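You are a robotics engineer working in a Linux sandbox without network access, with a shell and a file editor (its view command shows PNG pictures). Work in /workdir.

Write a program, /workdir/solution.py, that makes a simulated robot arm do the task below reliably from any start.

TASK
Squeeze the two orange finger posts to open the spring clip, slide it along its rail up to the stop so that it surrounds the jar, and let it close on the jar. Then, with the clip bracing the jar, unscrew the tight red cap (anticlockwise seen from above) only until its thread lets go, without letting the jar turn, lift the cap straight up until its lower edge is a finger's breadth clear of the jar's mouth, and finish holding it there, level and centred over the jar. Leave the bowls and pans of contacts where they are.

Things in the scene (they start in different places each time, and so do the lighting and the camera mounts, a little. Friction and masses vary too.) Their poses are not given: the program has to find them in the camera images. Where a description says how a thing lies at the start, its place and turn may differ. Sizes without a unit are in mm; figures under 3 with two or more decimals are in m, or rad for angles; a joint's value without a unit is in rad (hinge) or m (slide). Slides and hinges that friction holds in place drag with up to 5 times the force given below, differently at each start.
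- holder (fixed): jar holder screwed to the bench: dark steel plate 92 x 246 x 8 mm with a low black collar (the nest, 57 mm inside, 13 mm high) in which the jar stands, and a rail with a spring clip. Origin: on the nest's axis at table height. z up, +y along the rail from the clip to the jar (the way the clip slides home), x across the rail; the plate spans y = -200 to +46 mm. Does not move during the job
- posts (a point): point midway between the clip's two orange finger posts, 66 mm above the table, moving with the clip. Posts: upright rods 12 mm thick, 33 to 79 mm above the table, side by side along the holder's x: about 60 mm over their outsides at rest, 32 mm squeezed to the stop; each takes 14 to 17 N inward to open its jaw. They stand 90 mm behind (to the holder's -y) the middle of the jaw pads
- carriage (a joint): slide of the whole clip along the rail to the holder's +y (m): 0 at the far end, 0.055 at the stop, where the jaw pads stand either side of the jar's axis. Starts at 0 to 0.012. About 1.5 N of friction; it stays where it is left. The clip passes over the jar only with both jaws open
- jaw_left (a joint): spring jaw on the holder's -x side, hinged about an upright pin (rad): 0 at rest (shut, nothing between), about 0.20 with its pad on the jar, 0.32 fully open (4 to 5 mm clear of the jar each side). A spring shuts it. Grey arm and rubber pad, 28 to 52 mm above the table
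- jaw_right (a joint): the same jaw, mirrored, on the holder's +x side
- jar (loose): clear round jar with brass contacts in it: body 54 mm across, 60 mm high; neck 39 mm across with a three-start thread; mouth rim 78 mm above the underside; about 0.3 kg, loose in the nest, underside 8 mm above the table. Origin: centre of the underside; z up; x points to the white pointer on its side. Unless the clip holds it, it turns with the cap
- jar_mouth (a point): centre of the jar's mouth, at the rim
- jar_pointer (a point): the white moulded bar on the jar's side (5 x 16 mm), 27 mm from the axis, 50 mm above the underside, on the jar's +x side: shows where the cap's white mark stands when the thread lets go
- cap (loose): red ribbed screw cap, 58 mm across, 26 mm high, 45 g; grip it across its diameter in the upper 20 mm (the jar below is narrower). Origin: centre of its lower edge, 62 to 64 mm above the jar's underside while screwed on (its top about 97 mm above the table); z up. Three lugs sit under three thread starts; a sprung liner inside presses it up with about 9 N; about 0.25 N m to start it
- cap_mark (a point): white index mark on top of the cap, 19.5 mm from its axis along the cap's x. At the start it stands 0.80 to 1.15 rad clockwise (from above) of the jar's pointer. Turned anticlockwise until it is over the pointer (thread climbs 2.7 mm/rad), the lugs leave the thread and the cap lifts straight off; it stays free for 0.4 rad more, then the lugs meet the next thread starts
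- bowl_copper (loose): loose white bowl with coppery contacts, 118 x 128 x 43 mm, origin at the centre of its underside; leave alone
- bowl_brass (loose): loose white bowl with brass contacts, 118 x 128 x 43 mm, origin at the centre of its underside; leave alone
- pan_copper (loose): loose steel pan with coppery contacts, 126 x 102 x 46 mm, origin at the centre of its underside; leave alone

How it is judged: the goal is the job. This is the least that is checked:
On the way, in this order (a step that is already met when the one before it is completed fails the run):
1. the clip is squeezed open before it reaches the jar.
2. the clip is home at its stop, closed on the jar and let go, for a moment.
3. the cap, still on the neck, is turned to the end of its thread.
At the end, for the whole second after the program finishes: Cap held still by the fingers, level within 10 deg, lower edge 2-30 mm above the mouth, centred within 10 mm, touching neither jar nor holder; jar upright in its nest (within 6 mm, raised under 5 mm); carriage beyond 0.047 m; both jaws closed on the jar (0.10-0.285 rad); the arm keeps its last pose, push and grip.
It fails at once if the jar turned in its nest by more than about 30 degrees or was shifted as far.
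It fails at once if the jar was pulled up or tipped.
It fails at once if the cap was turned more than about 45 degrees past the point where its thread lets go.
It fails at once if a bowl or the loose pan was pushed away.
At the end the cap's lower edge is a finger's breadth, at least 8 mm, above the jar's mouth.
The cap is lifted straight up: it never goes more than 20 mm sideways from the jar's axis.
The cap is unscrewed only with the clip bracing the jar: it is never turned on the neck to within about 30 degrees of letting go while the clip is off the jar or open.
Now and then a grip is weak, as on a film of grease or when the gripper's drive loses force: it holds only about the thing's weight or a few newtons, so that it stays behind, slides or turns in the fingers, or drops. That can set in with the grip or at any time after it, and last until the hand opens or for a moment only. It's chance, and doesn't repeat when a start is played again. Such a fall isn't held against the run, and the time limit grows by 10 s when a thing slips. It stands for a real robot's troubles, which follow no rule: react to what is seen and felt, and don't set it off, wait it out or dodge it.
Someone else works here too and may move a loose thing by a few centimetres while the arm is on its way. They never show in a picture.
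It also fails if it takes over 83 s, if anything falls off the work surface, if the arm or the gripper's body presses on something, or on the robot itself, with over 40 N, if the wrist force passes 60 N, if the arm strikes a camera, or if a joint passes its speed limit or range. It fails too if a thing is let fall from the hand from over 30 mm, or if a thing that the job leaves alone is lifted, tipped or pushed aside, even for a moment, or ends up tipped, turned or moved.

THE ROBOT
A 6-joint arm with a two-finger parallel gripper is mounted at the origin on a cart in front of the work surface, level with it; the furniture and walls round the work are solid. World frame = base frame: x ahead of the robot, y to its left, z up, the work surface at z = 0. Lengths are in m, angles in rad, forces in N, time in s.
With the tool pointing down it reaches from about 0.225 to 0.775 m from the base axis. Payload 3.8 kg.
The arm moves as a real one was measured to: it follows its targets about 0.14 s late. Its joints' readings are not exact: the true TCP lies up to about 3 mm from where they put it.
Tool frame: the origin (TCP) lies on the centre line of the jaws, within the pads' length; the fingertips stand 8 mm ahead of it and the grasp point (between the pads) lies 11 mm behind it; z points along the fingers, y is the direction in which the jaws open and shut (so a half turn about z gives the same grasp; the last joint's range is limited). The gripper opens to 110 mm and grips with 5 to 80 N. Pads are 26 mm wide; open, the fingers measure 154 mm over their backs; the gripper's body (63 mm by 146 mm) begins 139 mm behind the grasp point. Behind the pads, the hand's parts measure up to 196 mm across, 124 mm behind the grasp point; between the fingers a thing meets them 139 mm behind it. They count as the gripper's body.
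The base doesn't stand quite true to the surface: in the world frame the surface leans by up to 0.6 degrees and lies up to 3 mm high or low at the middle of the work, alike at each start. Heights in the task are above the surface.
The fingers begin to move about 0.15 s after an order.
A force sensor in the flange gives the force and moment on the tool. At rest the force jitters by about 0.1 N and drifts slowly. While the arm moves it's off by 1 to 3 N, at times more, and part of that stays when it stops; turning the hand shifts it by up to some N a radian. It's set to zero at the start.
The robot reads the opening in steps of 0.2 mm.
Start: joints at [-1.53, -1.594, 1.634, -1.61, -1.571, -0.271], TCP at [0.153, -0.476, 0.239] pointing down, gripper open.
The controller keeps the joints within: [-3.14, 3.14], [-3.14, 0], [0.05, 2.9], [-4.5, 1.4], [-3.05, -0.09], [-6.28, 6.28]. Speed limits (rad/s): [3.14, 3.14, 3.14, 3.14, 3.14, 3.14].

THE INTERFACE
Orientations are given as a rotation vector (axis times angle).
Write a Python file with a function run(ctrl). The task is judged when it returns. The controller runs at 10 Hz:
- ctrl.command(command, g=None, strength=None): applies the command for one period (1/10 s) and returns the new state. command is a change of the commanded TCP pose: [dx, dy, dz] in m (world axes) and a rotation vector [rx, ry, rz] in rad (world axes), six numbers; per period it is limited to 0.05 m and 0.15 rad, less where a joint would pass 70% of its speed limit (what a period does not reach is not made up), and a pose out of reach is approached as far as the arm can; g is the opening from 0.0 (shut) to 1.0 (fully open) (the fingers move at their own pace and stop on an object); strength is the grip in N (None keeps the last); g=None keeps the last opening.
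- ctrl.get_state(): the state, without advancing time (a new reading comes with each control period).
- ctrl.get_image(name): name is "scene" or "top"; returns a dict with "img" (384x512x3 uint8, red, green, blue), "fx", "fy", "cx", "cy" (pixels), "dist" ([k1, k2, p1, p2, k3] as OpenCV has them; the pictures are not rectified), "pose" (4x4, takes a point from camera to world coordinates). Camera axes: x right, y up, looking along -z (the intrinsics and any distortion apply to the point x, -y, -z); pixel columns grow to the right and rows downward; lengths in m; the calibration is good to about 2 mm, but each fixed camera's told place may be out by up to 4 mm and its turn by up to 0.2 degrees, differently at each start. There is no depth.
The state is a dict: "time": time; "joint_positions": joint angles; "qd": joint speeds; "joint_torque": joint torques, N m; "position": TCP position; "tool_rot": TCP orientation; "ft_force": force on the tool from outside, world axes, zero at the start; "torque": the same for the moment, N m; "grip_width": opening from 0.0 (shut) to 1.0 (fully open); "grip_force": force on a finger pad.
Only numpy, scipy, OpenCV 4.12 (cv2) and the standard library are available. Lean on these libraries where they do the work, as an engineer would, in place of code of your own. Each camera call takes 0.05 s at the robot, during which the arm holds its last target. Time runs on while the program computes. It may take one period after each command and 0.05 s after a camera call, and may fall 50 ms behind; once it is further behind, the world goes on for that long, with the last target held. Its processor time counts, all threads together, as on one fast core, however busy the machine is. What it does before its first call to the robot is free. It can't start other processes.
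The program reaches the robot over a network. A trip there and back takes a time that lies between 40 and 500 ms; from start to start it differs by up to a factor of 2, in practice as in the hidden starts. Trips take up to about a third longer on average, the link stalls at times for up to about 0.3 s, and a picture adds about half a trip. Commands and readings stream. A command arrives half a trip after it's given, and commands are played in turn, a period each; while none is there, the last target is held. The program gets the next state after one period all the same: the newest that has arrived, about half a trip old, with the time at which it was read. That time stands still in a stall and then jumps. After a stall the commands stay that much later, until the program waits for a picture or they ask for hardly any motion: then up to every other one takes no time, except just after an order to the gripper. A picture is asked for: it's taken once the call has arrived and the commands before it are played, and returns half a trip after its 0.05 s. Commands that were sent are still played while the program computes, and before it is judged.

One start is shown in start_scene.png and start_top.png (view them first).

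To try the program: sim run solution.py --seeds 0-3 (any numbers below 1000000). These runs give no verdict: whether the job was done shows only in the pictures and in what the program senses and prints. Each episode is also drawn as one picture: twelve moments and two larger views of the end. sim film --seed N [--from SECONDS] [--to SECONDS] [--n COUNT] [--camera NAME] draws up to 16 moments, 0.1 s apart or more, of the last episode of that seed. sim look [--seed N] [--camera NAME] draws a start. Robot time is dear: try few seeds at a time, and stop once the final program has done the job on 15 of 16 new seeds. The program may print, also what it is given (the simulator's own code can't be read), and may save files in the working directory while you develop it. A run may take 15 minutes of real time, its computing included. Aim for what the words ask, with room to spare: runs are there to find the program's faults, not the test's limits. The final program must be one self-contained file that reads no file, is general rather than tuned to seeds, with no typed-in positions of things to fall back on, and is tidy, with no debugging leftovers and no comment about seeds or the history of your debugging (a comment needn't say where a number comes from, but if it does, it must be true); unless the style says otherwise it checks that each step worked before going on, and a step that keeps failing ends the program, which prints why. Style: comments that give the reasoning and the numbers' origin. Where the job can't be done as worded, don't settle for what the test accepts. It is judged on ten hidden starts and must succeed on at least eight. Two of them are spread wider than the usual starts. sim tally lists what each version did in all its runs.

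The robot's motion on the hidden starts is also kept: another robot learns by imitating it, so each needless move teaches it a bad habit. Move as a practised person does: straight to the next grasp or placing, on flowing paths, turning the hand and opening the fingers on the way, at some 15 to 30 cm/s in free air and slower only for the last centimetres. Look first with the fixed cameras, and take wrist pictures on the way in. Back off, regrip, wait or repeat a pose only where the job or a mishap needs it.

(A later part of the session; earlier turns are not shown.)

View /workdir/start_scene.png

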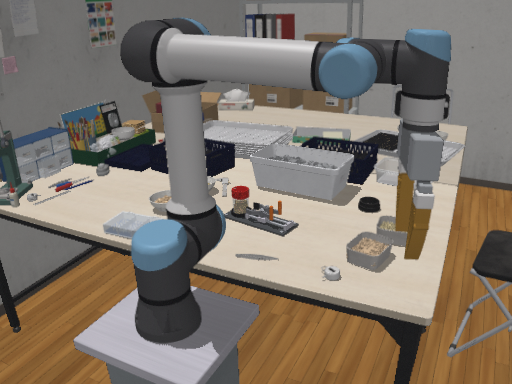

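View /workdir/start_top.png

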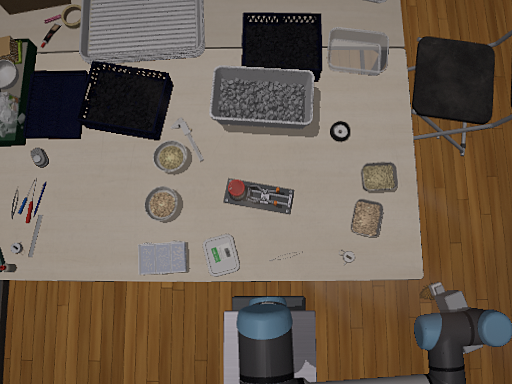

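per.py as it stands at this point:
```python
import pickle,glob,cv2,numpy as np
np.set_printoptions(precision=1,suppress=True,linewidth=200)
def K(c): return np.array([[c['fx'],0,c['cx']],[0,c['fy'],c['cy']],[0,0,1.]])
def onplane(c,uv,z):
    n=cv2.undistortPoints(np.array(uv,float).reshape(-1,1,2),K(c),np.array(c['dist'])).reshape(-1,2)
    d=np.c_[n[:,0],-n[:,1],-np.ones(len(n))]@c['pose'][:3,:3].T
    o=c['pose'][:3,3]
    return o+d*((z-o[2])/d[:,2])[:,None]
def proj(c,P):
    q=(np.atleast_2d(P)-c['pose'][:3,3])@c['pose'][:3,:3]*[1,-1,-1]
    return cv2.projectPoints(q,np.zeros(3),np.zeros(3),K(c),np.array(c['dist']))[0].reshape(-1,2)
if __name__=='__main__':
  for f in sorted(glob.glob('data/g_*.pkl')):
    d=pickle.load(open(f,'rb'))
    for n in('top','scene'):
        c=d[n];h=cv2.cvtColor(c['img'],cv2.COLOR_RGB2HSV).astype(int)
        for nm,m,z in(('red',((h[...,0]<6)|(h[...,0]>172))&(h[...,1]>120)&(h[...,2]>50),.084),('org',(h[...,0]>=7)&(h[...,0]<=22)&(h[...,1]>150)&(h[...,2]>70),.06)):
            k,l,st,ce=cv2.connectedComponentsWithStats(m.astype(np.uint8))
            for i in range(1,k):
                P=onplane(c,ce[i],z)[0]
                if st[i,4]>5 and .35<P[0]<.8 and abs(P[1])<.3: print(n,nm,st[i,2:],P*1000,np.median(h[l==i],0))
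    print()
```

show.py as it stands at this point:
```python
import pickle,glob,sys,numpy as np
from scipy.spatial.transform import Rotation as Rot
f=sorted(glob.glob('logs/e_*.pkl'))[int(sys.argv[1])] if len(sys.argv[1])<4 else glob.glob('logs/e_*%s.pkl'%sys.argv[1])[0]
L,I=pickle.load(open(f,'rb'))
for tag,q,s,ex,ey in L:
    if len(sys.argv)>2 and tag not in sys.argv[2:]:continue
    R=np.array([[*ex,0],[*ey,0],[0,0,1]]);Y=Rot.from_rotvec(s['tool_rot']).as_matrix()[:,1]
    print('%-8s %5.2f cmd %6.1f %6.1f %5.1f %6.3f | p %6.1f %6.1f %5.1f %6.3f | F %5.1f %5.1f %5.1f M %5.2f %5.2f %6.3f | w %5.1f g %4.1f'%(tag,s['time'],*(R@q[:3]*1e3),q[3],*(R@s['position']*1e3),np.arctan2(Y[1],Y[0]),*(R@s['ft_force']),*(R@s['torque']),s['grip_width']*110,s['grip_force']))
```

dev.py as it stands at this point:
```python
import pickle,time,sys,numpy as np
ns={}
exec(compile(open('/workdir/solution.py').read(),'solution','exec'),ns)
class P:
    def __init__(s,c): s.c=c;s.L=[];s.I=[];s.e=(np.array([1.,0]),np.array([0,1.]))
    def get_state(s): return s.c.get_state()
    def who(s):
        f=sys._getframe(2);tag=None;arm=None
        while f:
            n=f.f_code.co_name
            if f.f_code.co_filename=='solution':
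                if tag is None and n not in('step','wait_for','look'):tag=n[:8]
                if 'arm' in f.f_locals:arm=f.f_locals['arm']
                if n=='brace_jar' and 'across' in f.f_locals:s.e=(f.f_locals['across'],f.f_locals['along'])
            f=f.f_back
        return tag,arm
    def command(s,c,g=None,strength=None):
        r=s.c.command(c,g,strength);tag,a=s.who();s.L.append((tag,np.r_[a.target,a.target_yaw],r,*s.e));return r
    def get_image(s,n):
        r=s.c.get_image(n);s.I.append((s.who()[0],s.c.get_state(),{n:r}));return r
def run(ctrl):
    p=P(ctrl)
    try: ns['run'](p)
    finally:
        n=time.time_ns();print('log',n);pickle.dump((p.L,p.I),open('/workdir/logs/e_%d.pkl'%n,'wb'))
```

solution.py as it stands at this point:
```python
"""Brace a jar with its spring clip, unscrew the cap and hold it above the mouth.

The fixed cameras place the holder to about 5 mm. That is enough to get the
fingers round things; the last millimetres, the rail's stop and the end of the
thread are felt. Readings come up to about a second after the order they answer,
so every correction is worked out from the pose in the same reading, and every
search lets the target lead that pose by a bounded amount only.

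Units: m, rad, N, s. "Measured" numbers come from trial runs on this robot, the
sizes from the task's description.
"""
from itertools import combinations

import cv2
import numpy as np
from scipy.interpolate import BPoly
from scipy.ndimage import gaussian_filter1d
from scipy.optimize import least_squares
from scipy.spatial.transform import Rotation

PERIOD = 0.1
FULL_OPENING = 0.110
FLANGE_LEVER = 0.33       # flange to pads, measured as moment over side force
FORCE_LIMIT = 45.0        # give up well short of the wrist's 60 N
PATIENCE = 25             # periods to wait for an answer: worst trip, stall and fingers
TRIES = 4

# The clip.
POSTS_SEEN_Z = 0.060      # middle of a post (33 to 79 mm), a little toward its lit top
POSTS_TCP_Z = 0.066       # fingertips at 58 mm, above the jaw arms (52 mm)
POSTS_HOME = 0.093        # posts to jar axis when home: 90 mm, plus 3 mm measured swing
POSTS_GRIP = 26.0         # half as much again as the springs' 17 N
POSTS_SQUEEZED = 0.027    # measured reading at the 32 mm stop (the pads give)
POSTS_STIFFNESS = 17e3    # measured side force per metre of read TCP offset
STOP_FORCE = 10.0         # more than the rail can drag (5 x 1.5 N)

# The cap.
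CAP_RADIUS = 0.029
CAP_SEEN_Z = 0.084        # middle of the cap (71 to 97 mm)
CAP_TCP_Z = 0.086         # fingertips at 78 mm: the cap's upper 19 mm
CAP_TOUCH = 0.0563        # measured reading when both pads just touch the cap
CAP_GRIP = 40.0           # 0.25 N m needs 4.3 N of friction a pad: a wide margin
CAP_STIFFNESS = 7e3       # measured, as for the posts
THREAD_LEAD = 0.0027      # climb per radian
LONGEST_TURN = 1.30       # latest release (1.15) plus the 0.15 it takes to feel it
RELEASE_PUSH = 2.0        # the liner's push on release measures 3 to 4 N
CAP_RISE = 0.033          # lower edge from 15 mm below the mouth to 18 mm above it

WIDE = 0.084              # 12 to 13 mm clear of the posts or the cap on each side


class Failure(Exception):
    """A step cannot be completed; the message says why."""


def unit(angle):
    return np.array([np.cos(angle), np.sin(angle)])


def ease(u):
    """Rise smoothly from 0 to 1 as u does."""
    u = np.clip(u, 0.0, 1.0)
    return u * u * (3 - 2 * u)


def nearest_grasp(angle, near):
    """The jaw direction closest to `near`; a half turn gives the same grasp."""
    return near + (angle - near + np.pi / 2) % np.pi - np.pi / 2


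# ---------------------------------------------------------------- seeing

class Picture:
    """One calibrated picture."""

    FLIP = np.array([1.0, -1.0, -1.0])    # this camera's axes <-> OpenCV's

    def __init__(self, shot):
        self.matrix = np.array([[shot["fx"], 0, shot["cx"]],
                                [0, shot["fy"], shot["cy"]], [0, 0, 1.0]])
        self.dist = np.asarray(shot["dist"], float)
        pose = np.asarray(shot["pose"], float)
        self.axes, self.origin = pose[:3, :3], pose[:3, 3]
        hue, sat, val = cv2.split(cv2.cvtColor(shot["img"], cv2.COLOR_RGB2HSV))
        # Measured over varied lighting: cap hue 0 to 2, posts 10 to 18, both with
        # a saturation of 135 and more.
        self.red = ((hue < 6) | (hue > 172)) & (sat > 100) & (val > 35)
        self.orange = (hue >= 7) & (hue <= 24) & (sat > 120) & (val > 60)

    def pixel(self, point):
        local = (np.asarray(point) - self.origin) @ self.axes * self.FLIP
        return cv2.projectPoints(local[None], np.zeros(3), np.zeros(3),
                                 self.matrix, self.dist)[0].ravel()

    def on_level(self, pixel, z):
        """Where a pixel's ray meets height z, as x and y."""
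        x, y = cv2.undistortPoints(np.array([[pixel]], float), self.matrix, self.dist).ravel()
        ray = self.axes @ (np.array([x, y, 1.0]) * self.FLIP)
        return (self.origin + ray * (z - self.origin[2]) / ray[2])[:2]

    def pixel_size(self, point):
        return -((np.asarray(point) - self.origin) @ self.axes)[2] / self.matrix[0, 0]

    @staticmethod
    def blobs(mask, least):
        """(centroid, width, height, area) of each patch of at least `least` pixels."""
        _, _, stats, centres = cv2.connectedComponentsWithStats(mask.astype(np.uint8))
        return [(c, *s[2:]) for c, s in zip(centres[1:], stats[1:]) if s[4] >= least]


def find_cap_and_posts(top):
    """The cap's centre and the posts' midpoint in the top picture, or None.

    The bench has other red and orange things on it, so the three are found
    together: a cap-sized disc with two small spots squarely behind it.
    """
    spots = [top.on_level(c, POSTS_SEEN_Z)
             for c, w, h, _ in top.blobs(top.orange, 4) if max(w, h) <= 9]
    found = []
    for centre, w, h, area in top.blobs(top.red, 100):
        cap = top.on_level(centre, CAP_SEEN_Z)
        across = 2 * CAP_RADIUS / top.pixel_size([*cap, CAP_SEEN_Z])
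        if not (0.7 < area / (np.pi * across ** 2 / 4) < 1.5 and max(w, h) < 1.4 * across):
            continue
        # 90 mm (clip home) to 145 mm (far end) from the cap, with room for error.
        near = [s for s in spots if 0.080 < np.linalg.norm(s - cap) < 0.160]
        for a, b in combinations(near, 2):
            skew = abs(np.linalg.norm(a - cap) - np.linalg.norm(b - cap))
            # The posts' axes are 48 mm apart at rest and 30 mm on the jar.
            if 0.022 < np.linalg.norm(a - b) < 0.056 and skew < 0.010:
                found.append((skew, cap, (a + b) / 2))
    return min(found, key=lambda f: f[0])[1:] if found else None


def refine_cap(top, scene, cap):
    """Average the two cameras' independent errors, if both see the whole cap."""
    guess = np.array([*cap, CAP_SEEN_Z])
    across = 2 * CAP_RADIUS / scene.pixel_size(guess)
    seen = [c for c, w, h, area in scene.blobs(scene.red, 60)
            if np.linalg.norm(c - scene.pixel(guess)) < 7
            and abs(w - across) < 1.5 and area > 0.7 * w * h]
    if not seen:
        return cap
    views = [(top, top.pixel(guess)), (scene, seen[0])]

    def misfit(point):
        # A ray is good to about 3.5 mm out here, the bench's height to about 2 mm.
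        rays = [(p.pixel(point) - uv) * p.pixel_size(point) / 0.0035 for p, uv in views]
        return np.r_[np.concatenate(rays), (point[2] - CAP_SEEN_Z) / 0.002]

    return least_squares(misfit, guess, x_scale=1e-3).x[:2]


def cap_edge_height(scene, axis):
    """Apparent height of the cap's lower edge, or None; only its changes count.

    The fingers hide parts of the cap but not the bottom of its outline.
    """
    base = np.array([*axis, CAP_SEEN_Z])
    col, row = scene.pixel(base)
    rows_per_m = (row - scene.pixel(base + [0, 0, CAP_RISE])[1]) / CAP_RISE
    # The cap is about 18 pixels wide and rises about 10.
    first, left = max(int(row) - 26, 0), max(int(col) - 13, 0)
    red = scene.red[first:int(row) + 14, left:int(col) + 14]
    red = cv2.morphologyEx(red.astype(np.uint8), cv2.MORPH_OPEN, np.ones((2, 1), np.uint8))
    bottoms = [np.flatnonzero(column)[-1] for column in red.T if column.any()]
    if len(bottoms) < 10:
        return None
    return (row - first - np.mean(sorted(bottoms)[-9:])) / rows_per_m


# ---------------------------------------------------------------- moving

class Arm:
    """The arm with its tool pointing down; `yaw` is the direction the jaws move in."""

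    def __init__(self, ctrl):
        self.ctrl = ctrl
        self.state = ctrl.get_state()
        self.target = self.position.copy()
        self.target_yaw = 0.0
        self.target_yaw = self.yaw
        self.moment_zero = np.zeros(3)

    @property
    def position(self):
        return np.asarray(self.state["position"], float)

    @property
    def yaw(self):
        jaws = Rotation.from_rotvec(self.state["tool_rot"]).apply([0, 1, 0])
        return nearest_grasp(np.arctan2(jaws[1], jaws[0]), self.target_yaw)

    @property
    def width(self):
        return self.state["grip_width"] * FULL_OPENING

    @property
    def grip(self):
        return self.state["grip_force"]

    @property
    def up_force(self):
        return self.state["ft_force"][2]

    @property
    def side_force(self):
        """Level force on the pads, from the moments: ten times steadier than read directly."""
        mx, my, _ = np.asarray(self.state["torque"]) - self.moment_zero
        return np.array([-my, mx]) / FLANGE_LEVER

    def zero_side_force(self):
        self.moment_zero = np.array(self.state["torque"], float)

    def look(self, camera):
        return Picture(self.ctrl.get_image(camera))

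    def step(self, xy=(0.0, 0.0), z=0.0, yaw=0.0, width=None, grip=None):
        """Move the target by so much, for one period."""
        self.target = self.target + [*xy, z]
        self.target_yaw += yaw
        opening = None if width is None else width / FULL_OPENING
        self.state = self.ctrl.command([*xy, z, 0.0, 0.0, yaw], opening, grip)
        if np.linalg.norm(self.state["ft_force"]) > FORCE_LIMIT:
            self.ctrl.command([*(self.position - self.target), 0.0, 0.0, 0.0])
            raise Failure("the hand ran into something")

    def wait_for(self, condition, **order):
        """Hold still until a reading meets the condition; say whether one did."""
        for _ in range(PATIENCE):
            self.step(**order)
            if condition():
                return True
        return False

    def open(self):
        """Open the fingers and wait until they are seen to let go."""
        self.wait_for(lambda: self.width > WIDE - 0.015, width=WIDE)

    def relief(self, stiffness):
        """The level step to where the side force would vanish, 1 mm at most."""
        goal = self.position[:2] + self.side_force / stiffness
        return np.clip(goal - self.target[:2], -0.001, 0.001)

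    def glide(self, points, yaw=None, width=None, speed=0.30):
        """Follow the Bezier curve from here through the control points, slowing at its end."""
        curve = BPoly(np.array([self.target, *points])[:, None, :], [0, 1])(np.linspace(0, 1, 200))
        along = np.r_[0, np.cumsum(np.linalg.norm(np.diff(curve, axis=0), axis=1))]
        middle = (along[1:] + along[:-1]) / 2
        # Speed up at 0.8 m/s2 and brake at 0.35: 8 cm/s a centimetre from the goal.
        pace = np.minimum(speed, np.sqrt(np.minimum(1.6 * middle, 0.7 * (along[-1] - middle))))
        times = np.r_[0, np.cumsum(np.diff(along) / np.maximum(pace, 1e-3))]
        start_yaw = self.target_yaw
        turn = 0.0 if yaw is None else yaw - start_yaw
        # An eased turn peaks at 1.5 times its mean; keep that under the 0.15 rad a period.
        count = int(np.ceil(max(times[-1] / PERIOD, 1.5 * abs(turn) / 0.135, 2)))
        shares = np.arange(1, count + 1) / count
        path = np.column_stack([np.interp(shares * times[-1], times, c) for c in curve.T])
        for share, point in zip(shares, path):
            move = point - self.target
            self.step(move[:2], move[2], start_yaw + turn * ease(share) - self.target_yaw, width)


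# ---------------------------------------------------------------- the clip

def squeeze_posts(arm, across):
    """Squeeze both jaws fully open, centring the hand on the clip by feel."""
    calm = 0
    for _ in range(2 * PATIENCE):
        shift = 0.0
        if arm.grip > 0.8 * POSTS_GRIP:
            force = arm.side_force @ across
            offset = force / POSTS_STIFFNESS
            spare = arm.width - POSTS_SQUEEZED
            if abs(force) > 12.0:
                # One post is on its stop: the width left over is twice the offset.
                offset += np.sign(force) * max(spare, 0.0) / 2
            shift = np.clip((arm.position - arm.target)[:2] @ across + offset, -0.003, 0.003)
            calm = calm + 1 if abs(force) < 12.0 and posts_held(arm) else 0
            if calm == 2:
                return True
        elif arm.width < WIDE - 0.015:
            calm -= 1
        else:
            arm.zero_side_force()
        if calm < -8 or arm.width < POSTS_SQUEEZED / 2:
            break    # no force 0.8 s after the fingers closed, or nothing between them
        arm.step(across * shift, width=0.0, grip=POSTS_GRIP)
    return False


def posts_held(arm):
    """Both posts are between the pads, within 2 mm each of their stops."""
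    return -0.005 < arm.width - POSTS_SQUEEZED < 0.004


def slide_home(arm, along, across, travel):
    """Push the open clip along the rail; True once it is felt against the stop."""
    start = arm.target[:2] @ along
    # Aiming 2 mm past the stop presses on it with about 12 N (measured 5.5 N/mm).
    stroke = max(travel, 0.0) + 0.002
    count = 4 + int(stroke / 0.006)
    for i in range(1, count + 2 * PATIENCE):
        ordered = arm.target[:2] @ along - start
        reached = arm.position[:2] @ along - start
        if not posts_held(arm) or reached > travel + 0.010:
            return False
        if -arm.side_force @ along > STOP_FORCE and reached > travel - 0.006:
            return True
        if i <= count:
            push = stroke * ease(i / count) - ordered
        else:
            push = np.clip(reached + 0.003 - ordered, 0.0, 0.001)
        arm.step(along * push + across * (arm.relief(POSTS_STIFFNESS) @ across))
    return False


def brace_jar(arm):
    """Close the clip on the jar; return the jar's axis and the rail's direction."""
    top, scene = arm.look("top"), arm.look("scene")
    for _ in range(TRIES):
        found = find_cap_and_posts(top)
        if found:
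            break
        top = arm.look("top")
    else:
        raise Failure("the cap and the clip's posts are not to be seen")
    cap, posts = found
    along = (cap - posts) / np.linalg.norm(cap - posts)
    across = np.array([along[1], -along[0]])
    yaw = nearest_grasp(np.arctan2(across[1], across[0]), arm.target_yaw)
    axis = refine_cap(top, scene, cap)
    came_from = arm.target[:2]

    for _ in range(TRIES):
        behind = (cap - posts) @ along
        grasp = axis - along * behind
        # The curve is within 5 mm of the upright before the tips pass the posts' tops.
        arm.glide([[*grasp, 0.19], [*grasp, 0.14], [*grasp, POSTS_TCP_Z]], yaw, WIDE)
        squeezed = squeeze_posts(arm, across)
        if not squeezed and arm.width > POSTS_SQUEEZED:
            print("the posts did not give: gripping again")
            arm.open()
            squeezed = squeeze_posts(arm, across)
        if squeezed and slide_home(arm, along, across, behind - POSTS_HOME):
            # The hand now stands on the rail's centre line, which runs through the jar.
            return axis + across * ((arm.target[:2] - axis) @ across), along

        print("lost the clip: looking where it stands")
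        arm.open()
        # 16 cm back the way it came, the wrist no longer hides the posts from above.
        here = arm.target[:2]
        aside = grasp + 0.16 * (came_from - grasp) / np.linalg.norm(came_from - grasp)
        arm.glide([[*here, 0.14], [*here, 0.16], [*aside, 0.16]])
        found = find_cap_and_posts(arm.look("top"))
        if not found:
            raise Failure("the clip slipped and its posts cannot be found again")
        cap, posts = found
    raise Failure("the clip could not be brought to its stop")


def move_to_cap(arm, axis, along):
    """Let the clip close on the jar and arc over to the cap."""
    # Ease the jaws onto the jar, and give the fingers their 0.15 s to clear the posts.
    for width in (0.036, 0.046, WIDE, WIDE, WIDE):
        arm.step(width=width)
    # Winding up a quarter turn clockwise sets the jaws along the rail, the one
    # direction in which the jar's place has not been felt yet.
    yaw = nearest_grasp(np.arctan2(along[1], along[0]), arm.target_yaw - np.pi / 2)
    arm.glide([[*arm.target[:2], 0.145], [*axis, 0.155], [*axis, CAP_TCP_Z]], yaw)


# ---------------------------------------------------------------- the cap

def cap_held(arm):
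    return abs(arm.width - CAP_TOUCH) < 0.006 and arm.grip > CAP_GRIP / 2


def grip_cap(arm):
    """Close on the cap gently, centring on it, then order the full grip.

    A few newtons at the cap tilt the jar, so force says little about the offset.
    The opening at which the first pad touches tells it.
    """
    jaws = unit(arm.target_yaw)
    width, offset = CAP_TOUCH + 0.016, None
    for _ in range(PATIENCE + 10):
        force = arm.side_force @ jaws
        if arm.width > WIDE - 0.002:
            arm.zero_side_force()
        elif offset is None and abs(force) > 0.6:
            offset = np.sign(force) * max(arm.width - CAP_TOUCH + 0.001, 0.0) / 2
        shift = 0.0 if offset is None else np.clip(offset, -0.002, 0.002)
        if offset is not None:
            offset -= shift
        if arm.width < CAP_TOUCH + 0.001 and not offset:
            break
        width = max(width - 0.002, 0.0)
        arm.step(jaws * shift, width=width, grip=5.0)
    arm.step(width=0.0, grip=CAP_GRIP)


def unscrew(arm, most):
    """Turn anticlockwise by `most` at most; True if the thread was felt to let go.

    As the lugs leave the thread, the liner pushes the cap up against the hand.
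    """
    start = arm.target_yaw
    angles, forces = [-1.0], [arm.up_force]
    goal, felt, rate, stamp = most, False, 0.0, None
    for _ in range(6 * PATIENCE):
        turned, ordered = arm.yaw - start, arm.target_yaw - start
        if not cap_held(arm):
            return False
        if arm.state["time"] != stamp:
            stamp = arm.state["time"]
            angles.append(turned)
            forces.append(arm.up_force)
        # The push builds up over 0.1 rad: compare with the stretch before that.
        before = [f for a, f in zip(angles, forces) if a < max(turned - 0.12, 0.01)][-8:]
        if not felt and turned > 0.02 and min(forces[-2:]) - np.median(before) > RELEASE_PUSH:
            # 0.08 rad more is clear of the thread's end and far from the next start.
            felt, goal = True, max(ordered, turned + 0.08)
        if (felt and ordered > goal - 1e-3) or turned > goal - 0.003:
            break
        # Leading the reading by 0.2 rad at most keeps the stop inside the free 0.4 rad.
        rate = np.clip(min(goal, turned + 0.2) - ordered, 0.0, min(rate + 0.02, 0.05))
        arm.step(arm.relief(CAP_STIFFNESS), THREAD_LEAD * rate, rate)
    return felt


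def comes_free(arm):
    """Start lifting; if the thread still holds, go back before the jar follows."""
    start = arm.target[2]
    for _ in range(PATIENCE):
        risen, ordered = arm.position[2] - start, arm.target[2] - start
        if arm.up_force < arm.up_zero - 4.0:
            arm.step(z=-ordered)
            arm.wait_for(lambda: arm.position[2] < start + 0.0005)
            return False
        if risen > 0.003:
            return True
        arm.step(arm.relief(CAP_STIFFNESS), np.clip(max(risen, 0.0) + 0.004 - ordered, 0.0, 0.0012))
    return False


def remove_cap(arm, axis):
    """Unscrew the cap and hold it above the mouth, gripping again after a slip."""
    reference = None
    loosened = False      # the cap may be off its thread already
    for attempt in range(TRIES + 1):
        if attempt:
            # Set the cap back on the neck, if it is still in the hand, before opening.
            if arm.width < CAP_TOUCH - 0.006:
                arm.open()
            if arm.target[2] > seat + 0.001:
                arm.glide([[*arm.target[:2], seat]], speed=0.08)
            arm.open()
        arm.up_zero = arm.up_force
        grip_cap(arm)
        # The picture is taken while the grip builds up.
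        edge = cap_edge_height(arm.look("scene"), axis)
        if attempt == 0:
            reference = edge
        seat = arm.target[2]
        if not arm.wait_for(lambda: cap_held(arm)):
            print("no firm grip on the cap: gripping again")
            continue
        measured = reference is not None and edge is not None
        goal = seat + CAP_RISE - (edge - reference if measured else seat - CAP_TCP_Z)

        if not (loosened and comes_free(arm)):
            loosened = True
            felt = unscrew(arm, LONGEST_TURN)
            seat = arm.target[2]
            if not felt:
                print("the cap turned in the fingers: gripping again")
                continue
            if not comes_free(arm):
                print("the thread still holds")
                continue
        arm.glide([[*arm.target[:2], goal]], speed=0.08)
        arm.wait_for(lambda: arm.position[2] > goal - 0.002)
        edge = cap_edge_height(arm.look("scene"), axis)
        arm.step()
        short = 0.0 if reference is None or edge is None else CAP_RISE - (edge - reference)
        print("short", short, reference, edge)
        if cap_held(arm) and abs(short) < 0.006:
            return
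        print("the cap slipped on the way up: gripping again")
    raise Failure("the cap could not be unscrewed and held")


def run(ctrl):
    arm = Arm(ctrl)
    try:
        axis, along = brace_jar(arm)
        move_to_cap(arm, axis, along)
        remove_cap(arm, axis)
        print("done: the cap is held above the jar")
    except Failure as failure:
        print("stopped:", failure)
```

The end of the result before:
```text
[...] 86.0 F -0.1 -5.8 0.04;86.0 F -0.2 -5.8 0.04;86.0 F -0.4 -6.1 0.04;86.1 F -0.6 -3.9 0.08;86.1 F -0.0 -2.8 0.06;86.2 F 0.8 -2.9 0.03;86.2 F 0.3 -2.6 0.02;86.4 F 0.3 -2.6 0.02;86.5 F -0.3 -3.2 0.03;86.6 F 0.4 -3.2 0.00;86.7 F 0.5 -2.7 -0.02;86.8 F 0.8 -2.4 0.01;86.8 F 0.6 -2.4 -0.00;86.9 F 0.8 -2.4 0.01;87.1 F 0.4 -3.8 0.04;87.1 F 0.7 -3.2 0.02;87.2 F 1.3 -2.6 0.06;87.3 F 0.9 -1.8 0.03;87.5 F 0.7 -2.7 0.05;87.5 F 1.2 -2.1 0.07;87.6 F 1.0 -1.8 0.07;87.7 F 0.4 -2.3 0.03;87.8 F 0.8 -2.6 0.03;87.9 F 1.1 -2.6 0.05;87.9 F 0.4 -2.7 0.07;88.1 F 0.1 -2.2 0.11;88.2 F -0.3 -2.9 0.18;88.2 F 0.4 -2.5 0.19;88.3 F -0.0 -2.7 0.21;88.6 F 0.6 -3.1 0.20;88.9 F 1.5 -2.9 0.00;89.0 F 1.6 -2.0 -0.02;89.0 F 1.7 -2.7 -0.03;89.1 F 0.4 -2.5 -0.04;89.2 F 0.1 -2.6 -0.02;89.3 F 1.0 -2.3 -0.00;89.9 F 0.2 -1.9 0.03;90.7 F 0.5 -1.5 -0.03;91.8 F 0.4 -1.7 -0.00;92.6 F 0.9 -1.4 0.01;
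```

```bash
cd /workdir; python3 - <<'E'
s=open('solution.py').read()
def rep(a,b):
    global s
    assert s.count(a)==1,a
    s=s.replace(a,b)
def between(a,b,new):
    global s
    i=s.index(a);j=s.index(b,i) if b else len(s)
    s=s[:i]+new+s[j:]
rep('''POSTS_HOME = 0.093        # posts to jar axis when home: 90 mm, plus 3 mm measured swing''','''POSTS_HOME = 0.090        # posts to jar axis with the clip at its stop''')
rep("STOP_FORCE = 10.0 ","STOP_FORCE = 10.5 ")
between("CAP_TOUCH =","WIDE =",'''CAP_GRIP = 40.0           # 0.25 N m needs 4.3 N of friction a pad: a wide margin
CAP_GRIPPED = 0.054       # measured reading at that grip
PAD_STIFFNESS = 2.4e3     # measured for one pad first touching the cap
CAP_STIFFNESS = 6e3       # measured as for the posts: 6 to 7 N/mm
THREAD_LEAD = 0.0027      # climb per radian
EARLIEST_RELEASE = 0.80
LATEST_RELEASE = 1.15
RELEASE_PUSH = 1.8        # the liner's push on release measures 2.7 to 4 N, the noise 0.5 N
CAP_RISE = 0.033          # lower edge from 15 mm below the mouth to 18 mm above it

''')
between("def refine_cap","    views =",'''def whole_cap(scene, cap):
    """The cap's centroid in the scene picture, or None if the arm hides part of it."""
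    guess = np.array([*cap, CAP_SEEN_Z])
    across = 2 * CAP_RADIUS / scene.pixel_size(guess)
    for centre, w, h, area in scene.blobs(scene.red, 60):
        if (np.linalg.norm(centre - scene.pixel(guess)) < 7
                and abs(w - across) < 1.5 and area > 0.7 * w * h):
            return centre
    return None


def refine_cap(top, scene, cap):
    """Average the two cameras' independent errors, if both see the whole cap."""
    seen = whole_cap(scene, cap)
    if seen is None:
        return cap
    guess = np.array([*cap, CAP_SEEN_Z])
''')
rep("(scene, seen[0])","(scene, seen)")
rep('''        self.moment_zero = np.zeros(3)

''','''        self.zeros = [(self.target_yaw, np.zeros(3))]    # (yaw, moment read in free air)
        self.up_zero = 0.0

''')
between("        mx, my, _ =","    def look",'''        # The sensor's zero shifts with the hand's yaw, measured about linearly.
        (first_yaw, first), (last_yaw, last) = self.zeros[0], self.zeros[-1]
        share = 0.0
        if abs(last_yaw - first_yaw) > 1.0:
            share = np.clip((self.yaw - last_yaw) / (first_yaw - last_yaw), 0.0, 1.0)
        mx, my, _ = self.state["torque"] - (last + share * (first - last))
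        return np.array([-my, mx]) / FLANGE_LEVER

    def tare(self, afresh=False):
        """Take this reading as free air; `afresh` forgets the zeros at other yaws."""
        kept = [] if afresh else self.zeros[:1]
        self.zeros = kept + [(self.yaw, np.array(self.state["torque"], float))]
        self.up_zero = self.state["ft_force"][2]

''')
rep('return self.state["ft_force"][2]\n','return self.state["ft_force"][2] - self.up_zero\n')
between("    def open(self)","    def glide",'''    @property
    def is_open(self):
        return self.width > WIDE - 0.002

    def open(self):
        if not self.wait_for(lambda: self.is_open, width=WIDE):
            raise Failure("the fingers do not open")

    def relief(self, stiffness):
        """The level step from the target to where the side force would vanish."""
        return self.position[:2] + self.side_force / stiffness - self.target[:2]

''')
between("def squeeze_posts","def slide_home",'''def posts_held(arm):
    """Both posts are between the pads, within 2 mm each of their stops."""
    return -0.005 < arm.width - POSTS_SQUEEZED < 0.004


def squeeze_posts(arm, across):
    """Squeeze both jaws fully open, centring the hand on the clip by feel."""
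    feeble = 0
    for _ in range(2 * PATIENCE):
        shift = 0.0
        if arm.is_open:
            arm.tare(afresh=True)
        elif arm.grip < 0.8 * POSTS_GRIP:
            feeble += 1
        else:
            force = arm.side_force @ across
            if abs(force) < 12.0 and posts_held(arm):
                return True
            shift = arm.relief(POSTS_STIFFNESS) @ across
            if abs(force) >= 12.0:
                # Only one post is on its stop: the width left over is twice the offset.
                shift += np.sign(force) * max(arm.width - POSTS_SQUEEZED, 0.0) / 2
        # The fingers close in 0.3 s; after 1 s without force they will not get there.
        if feeble > 10 or arm.width < POSTS_SQUEEZED / 2:
            break
        arm.step(across * np.clip(shift, -0.003, 0.003), width=0.0, grip=POSTS_GRIP)
    return False


''')
rep("arm.step(along * push + across * (arm.relief(POSTS_STIFFNESS) @ across))","arm.step(along * push + across * np.clip(arm.relief(POSTS_STIFFNESS) @ across, -0.001, 0.001))")
rep('''def brace_jar(arm):
    """Close the clip on the jar; return the jar's axis and the rail's direction."""
    top, scene = arm.look("top"), arm.look("scene")
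    for _ in range(TRIES):
        found = find_cap_and_posts(top)
        if found:
            break
        top = arm.look("top")
    else:
        raise Failure("the cap and the clip's posts are not to be seen")
    cap, posts = found
''','''def locate_clip(arm):
    """The top picture, and the cap and the posts in it."""
    for _ in range(TRIES):
        top = arm.look("top")
        found = find_cap_and_posts(top)
        if found:
            return top, *found
    raise Failure("the cap and the clip's posts are not to be seen")


def bring_clip_home(arm, scene):
    """Slide the open clip round the jar; return the jar's axis and the rail's direction."""
    top, cap, posts = locate_clip(arm)
''')
between("        found = find_cap_and_posts(arm.look","    raise Failure(\"the clip could not","        _, cap, posts = locate_clip(arm)\n")
rep('''    # Ease the jaws onto the jar, and give the fingers their 0.15 s to clear the posts.
    for width in (0.036, 0.046, WIDE, WIDE, WIDE):''','''    # Ease the jaws onto the jar, which they meet with the posts 42 mm over their outsides.
    for width in (0.036, 0.046, WIDE):''')
between("def cap_held",None,'''def cap_in_hand(arm):
    return abs(arm.width - CAP_GRIPPED) < 0.006


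def cap_held(arm):
    return cap_in_hand(arm) and arm.grip > CAP_GRIP / 2


def follow_cap(arm, z=0.0, yaw=0.0):
    """One step with the cap in the hand, giving way sideways so as not to lean on the jar."""
    arm.step(np.clip(arm.relief(CAP_STIFFNESS), -0.001, 0.001), z, yaw)


def grip_cap(arm):
    """Close on the cap gently, centring on it, then grip; True if the grip is firm.

    A few newtons at the cap move the jar, so force alone understates the offset.
    The opening at which the first pad touches tells it.
    """
    jaws = unit(arm.target_yaw)
    width, centre = 2 * CAP_RADIUS + 0.014, None
    for _ in range(PATIENCE + 10):
        force = arm.side_force @ jaws
        if arm.is_open:
            arm.tare()
        elif centre is None and abs(force) > 0.7:
            offset = max(arm.width / 2 - CAP_RADIUS + abs(force) / PAD_STIFFNESS, 0.0)
            centre = arm.position[:2] @ jaws + np.sign(force) * offset
        shift = 0.0 if centre is None else centre - arm.target[:2] @ jaws
        if arm.width < 2 * CAP_RADIUS and abs(shift) < 0.002:
            return arm.step(jaws * shift, width=0.0, grip=CAP_GRIP) or arm.wait_for(lambda: cap_held(arm))
        width = max(width - 0.003, 0.0)
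        arm.step(jaws * np.clip(shift, -0.002, 0.002), width=width, grip=5.0)
    return False


def unscrew(arm, least, most):
    """Turn anticlockwise until the thread is felt to let go; False if it is not.

    The release is expected between `least` and `most`. As the lugs leave the
    thread, the liner pushes the cap up against the hand.
    """
    start = arm.target_yaw
    most += 0.15    # the push takes 0.1 rad to build up
    readings = {-1.0: (-1.0, arm.up_force)}    # by time: angle turned, upward force
    rate = 0.0
    for _ in range(6 * PATIENCE):
        turned, ordered = arm.yaw - start, arm.target_yaw - start
        if not cap_held(arm):
            break
        readings[arm.state["time"]] = (turned, arm.up_force)
        angles, forces = np.array(list(readings.values())).T
        before = np.median(forces[angles < max(turned - 0.15, 0.01)][-10:])
        if turned > max(least - 0.1, 0.02) and forces[-2:].min() > before + RELEASE_PUSH:
            # The orders under way carry it 0.1 to 0.2 rad on, well inside the free 0.4 rad.
            return True
        if turned > most - 0.005:
            break
        # Brisk up to the earliest release, then paced by the readings, which keeps the
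        # target under 0.2 rad ahead of them on a slow link and about 0.1 on a fast one.
        pace = 0.2 * (max(turned + 0.27, least + 0.05) - ordered)
        rate = max(min(pace, rate + 0.025, 0.07, most - ordered), 0.0)
        # Climbing a tenth faster than the thread keeps the lugs loaded, by less than
        # the jar's weight, and so makes the release plainer.
        follow_cap(arm, 1.1 * THREAD_LEAD * rate, rate)
    return False


def comes_free(arm):
    """Start lifting; if the thread still holds, go back before the jar follows."""
    start = arm.target[2]
    for _ in range(PATIENCE):
        risen, ordered = arm.position[2] - start, arm.target[2] - start
        if arm.up_force < -5.0:
            break
        if risen > 0.003:
            return True
        follow_cap(arm, np.clip(max(risen, 0.0) + 0.004 - ordered, 0.0, 0.0012))
    arm.step(z=start - arm.target[2])
    arm.wait_for(lambda: arm.position[2] < start + 0.0005 and arm.up_force > -4.0)
    return False


def free_cap(arm, untouched):
    """Get the gripped cap off its thread and start it upward; False if it slipped."""
    if not untouched and comes_free(arm):
        return True
    # After a slip there is no telling how much of the turn is left.
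    least = EARLIEST_RELEASE if untouched else 0.0
    last_yaw = arm.target_yaw + LATEST_RELEASE
    while unscrew(arm, least, last_yaw - arm.target_yaw):
        if comes_free(arm):
            return True
        print("the thread still holds: turning on")
        least = 0.0
    return False


def let_go_of_cap(arm):
    """Set the cap down on the neck if it is in the hand, and open round it."""
    seat = CAP_TCP_Z + THREAD_LEAD * LATEST_RELEASE
    for _ in range(4 * PATIENCE):
        if not cap_in_hand(arm) or arm.up_force > 4.0 or arm.target[2] < seat + 0.001:
            break
        # No more than 4 mm ahead of the reading: it may sit lower in the fingers now.
        arm.step(z=-np.clip(arm.target[2] - max(arm.position[2] - 0.004, seat), 0.0, 0.002))
    arm.open()
    if arm.target[2] > seat + 0.002:
        arm.glide([[*arm.target[:2], seat]], speed=0.10)


def remove_cap(arm, axis, scene):
    """Unscrew the cap and hold it above the mouth, gripping again after a slip."""
    screwed_on = None if whole_cap(scene, axis) is None else cap_edge_height(scene, axis)

    def risen(otherwise):
        """How far the cap is seen to stand above its place when screwed on."""
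        edge = None if screwed_on is None else cap_edge_height(arm.look("scene"), axis)
        return otherwise if edge is None else edge - screwed_on

    untouched = True
    for attempt in range(TRIES + 1):
        if attempt:
            let_go_of_cap(arm)
        if not grip_cap(arm):
            print("no firm grip on the cap")
            continue
        if untouched and screwed_on is None:    # the arm hid it in the first picture
            screwed_on = cap_edge_height(arm.look("scene"), axis)
        goal = arm.target[2] + CAP_RISE - (0.0 if untouched else risen(arm.target[2] - CAP_TCP_Z))
        freed = free_cap(arm, untouched)
        untouched = False
        if not freed:
            print("the thread did not let go: the cap slips in the fingers")
            continue
        arm.glide([[*arm.target[:2], goal]], speed=0.08)
        arm.wait_for(lambda: arm.position[2] > goal - 0.002)
        # 6 mm short still leaves 12 mm above the mouth; the picture is good to about 2 mm.
        short = CAP_RISE - risen(CAP_RISE)
        arm.step()
        print("short", short)
        if cap_held(arm) and short < 0.006:
            return
        print("the cap slipped on the way up")
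    raise Failure("the cap could not be unscrewed and held")


def run(ctrl):
    arm = Arm(ctrl)
    try:
        scene = arm.look("scene")
        axis, along = bring_clip_home(arm, scene)
        move_to_cap(arm, axis, along)
        remove_cap(arm, axis, scene)
        print("done: the cap is held above the jar")
    except Failure as failure:
        print("stopped:", failure)
''')
rep('''            return arm.step(jaws * shift, width=0.0, grip=CAP_GRIP) or arm.wait_for(lambda: cap_held(arm))
''','''            arm.step(jaws * shift, width=0.0, grip=CAP_GRIP)
            return arm.wait_for(lambda: cap_held(arm))
''')
open('solution.py','w').write(s)
E
sed -i "s/brace_jar/bring_clip_home/; s/n not in('step','wait_for','look')/n not in('step','wait_for','look','follow_cap')/" dev.py
cat > plot.py <<'E'
import pickle,glob,sys,numpy as np,cv2
from scipy.spatial.transform import Rotation as Rot
from per import proj
rows=[]
for f in sorted(glob.glob('logs/e_*.pkl'))[-int(sys.argv[1]):]:
    L,I=pickle.load(open(f,'rb'));im=np.full((200,1300,3),255,np.uint8)
    t=np.array([l[2]['time'] for l in L]);T=max(20,t[-1])
    def pl(y,sc,c,o=100): cv2.polylines(im,[np.c_[t/T*1300,o-np.array(y)*sc].astype(np.int32)],False,c,1,cv2.LINE_AA)
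    for k in(-10,-5,0,5,10):cv2.line(im,(0,100-k*6),(1300,100-k*6),(220,220,220))
    M=np.array([l[2]['torque'] for l in L]);F=np.c_[-M[:,1],M[:,0]]/.33;ex,ey=L[-1][3:5]
    pl(F@ex,6,(0,0,255));pl(F@ey,6,(0,160,0));pl([l[2]['ft_force'][2] for l in L],6,(255,0,0));pl([l[2]['grip_width']*110 for l in L],2,(0,0,0),200);pl([l[2]['grip_force'] for l in L],1,(0,160,255),200)
    yw=np.unwrap([np.arctan2(*Rot.from_rotvec(l[2]['tool_rot']).apply([0,1,0])[1::-1]) for l in L]);pl(yw-yw.min(),50,(200,0,200),198)
    last=None;k=0
    for l,x in zip(L,t):
        if l[0]!=last:cv2.putText(im,l[0],(int(x/T*1300),10+k%3*10),0,.35,(0,0,0));last=l[0];k+=1
    u=[i for i,l in enumerate(L) if l[0]=='unscrew']
    info=''
    if u: info='turn %.2f felt %.2f'%(L[u[-1]][1][3]-L[u[0]-1][1][3],yw[u[-1]]-yw[u[0]])
    g=[l for l in L if l[0]=='grip_cap']
    if g: info+=' grip shift %s end shift %s'%(((g[-1][1]-g[0][1])[:2]@np.c_[ex,ey]*1e3).round(1),((L[-1][1]-g[0][1])[:2]@np.c_[ex,ey]*1e3).round(1))
    cv2.putText(im,f[-10:-4]+' '+info,(0,60),0,.4,(0,0,0));print(f[-10:-4],info)
    c=[i[2]['scene'] for i in I if 'scene' in i[2]][-1];x,y=proj(c,np.r_[L[-1][2]['position'][:2],.085])[0].astype(int)
    rows.append(np.hstack([im,cv2.resize(c['img'][y-25:y+25,x-25:x+45,::-1],None,fx=4,fy=4,interpolation=cv2.INTER_CUBIC)]))
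cv2.imwrite('pics/plot.png',np.vstack(rows))
E
sim run dev.py --seeds 1-6 | grep -v drawn; python3 plot.py 6
```

View /workdir/pics/plot.png

```text
seed 1: ran (17.95 s)
  peaks (forces smoothed over 0.04 s; joint_speed as a share of its limit): {'wrist_N': 17.25, 'joint_speed': 0.46}
  printed:
    short -0.00010521822864836827
    done: the cap is held above the jar
    log 1799223890126729795
seed 2: ran (16.47 s)
  peaks (forces smoothed over 0.04 s; joint_speed as a share of its limit): {'wrist_N': 24.56, 'joint_speed': 0.47}
  printed:
    short -0.00043279452482904157
    done: the cap is held above the jar
    log 1799223886112483063
seed 3: ran (15.72 s)
  peaks (forces smoothed over 0.04 s; joint_speed as a share of its limit): {'wrist_N': 24.42, 'joint_speed': 0.48}
  printed:
    short -0.00013800771528124645
    done: the cap is held above the jar
    log 1799223887532454474
seed 4: ran (17.59 s)
  peaks (forces smoothed over 0.04 s; joint_speed as a share of its limit): {'wrist_N': 21.26, 'joint_speed': 0.49}
  printed:
    short 6.697744876776879e-05
    done: the cap is held above the jar
    log 1799223891899020320
seed 5: ran (16.92 s)
  peaks (forces smoothed over 0.04 s; joint_speed as a share of its limit): {'wrist_N': 22.89, 'joint_speed': 0.47}
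  printed:
    short -0.0005745737071886081
    done: the cap is held above the jar
    log 1799223916320501960
seed 6: ran (20.23 s)
  peaks (forces smoothed over 0.04 s; joint_speed as a share of its limit): {'wrist_N': 27.77, 'joint_speed': 0.48}
  printed:
    no firm grip on the cap
    short 0.00012558570068429975
    done: the cap is held above the jar
    log 1799223927477648787
6 run
483063 turn 1.17 felt 1.04 grip shift [ 0.  -2.8] end shift [-0.1 -1.2]
454474 turn 1.08 felt 0.94 grip shift [0.  2.9] end shift [0.  2.7]
729795 turn 1.07 felt 0.92 grip shift [ 0.  -0.7] end shift [0. 0.]
020320 turn 1.09 felt 0.95 grip shift [-0.   0.9] end shift [-0.1  1.3]
501960 turn 1.17 felt 1.02 grip shift [-0.   2.2] end shift [-0.2  1.8]
648787 turn 0.93 felt 0.79 grip shift [0. 0.] end shift [0.2 0.5]
```

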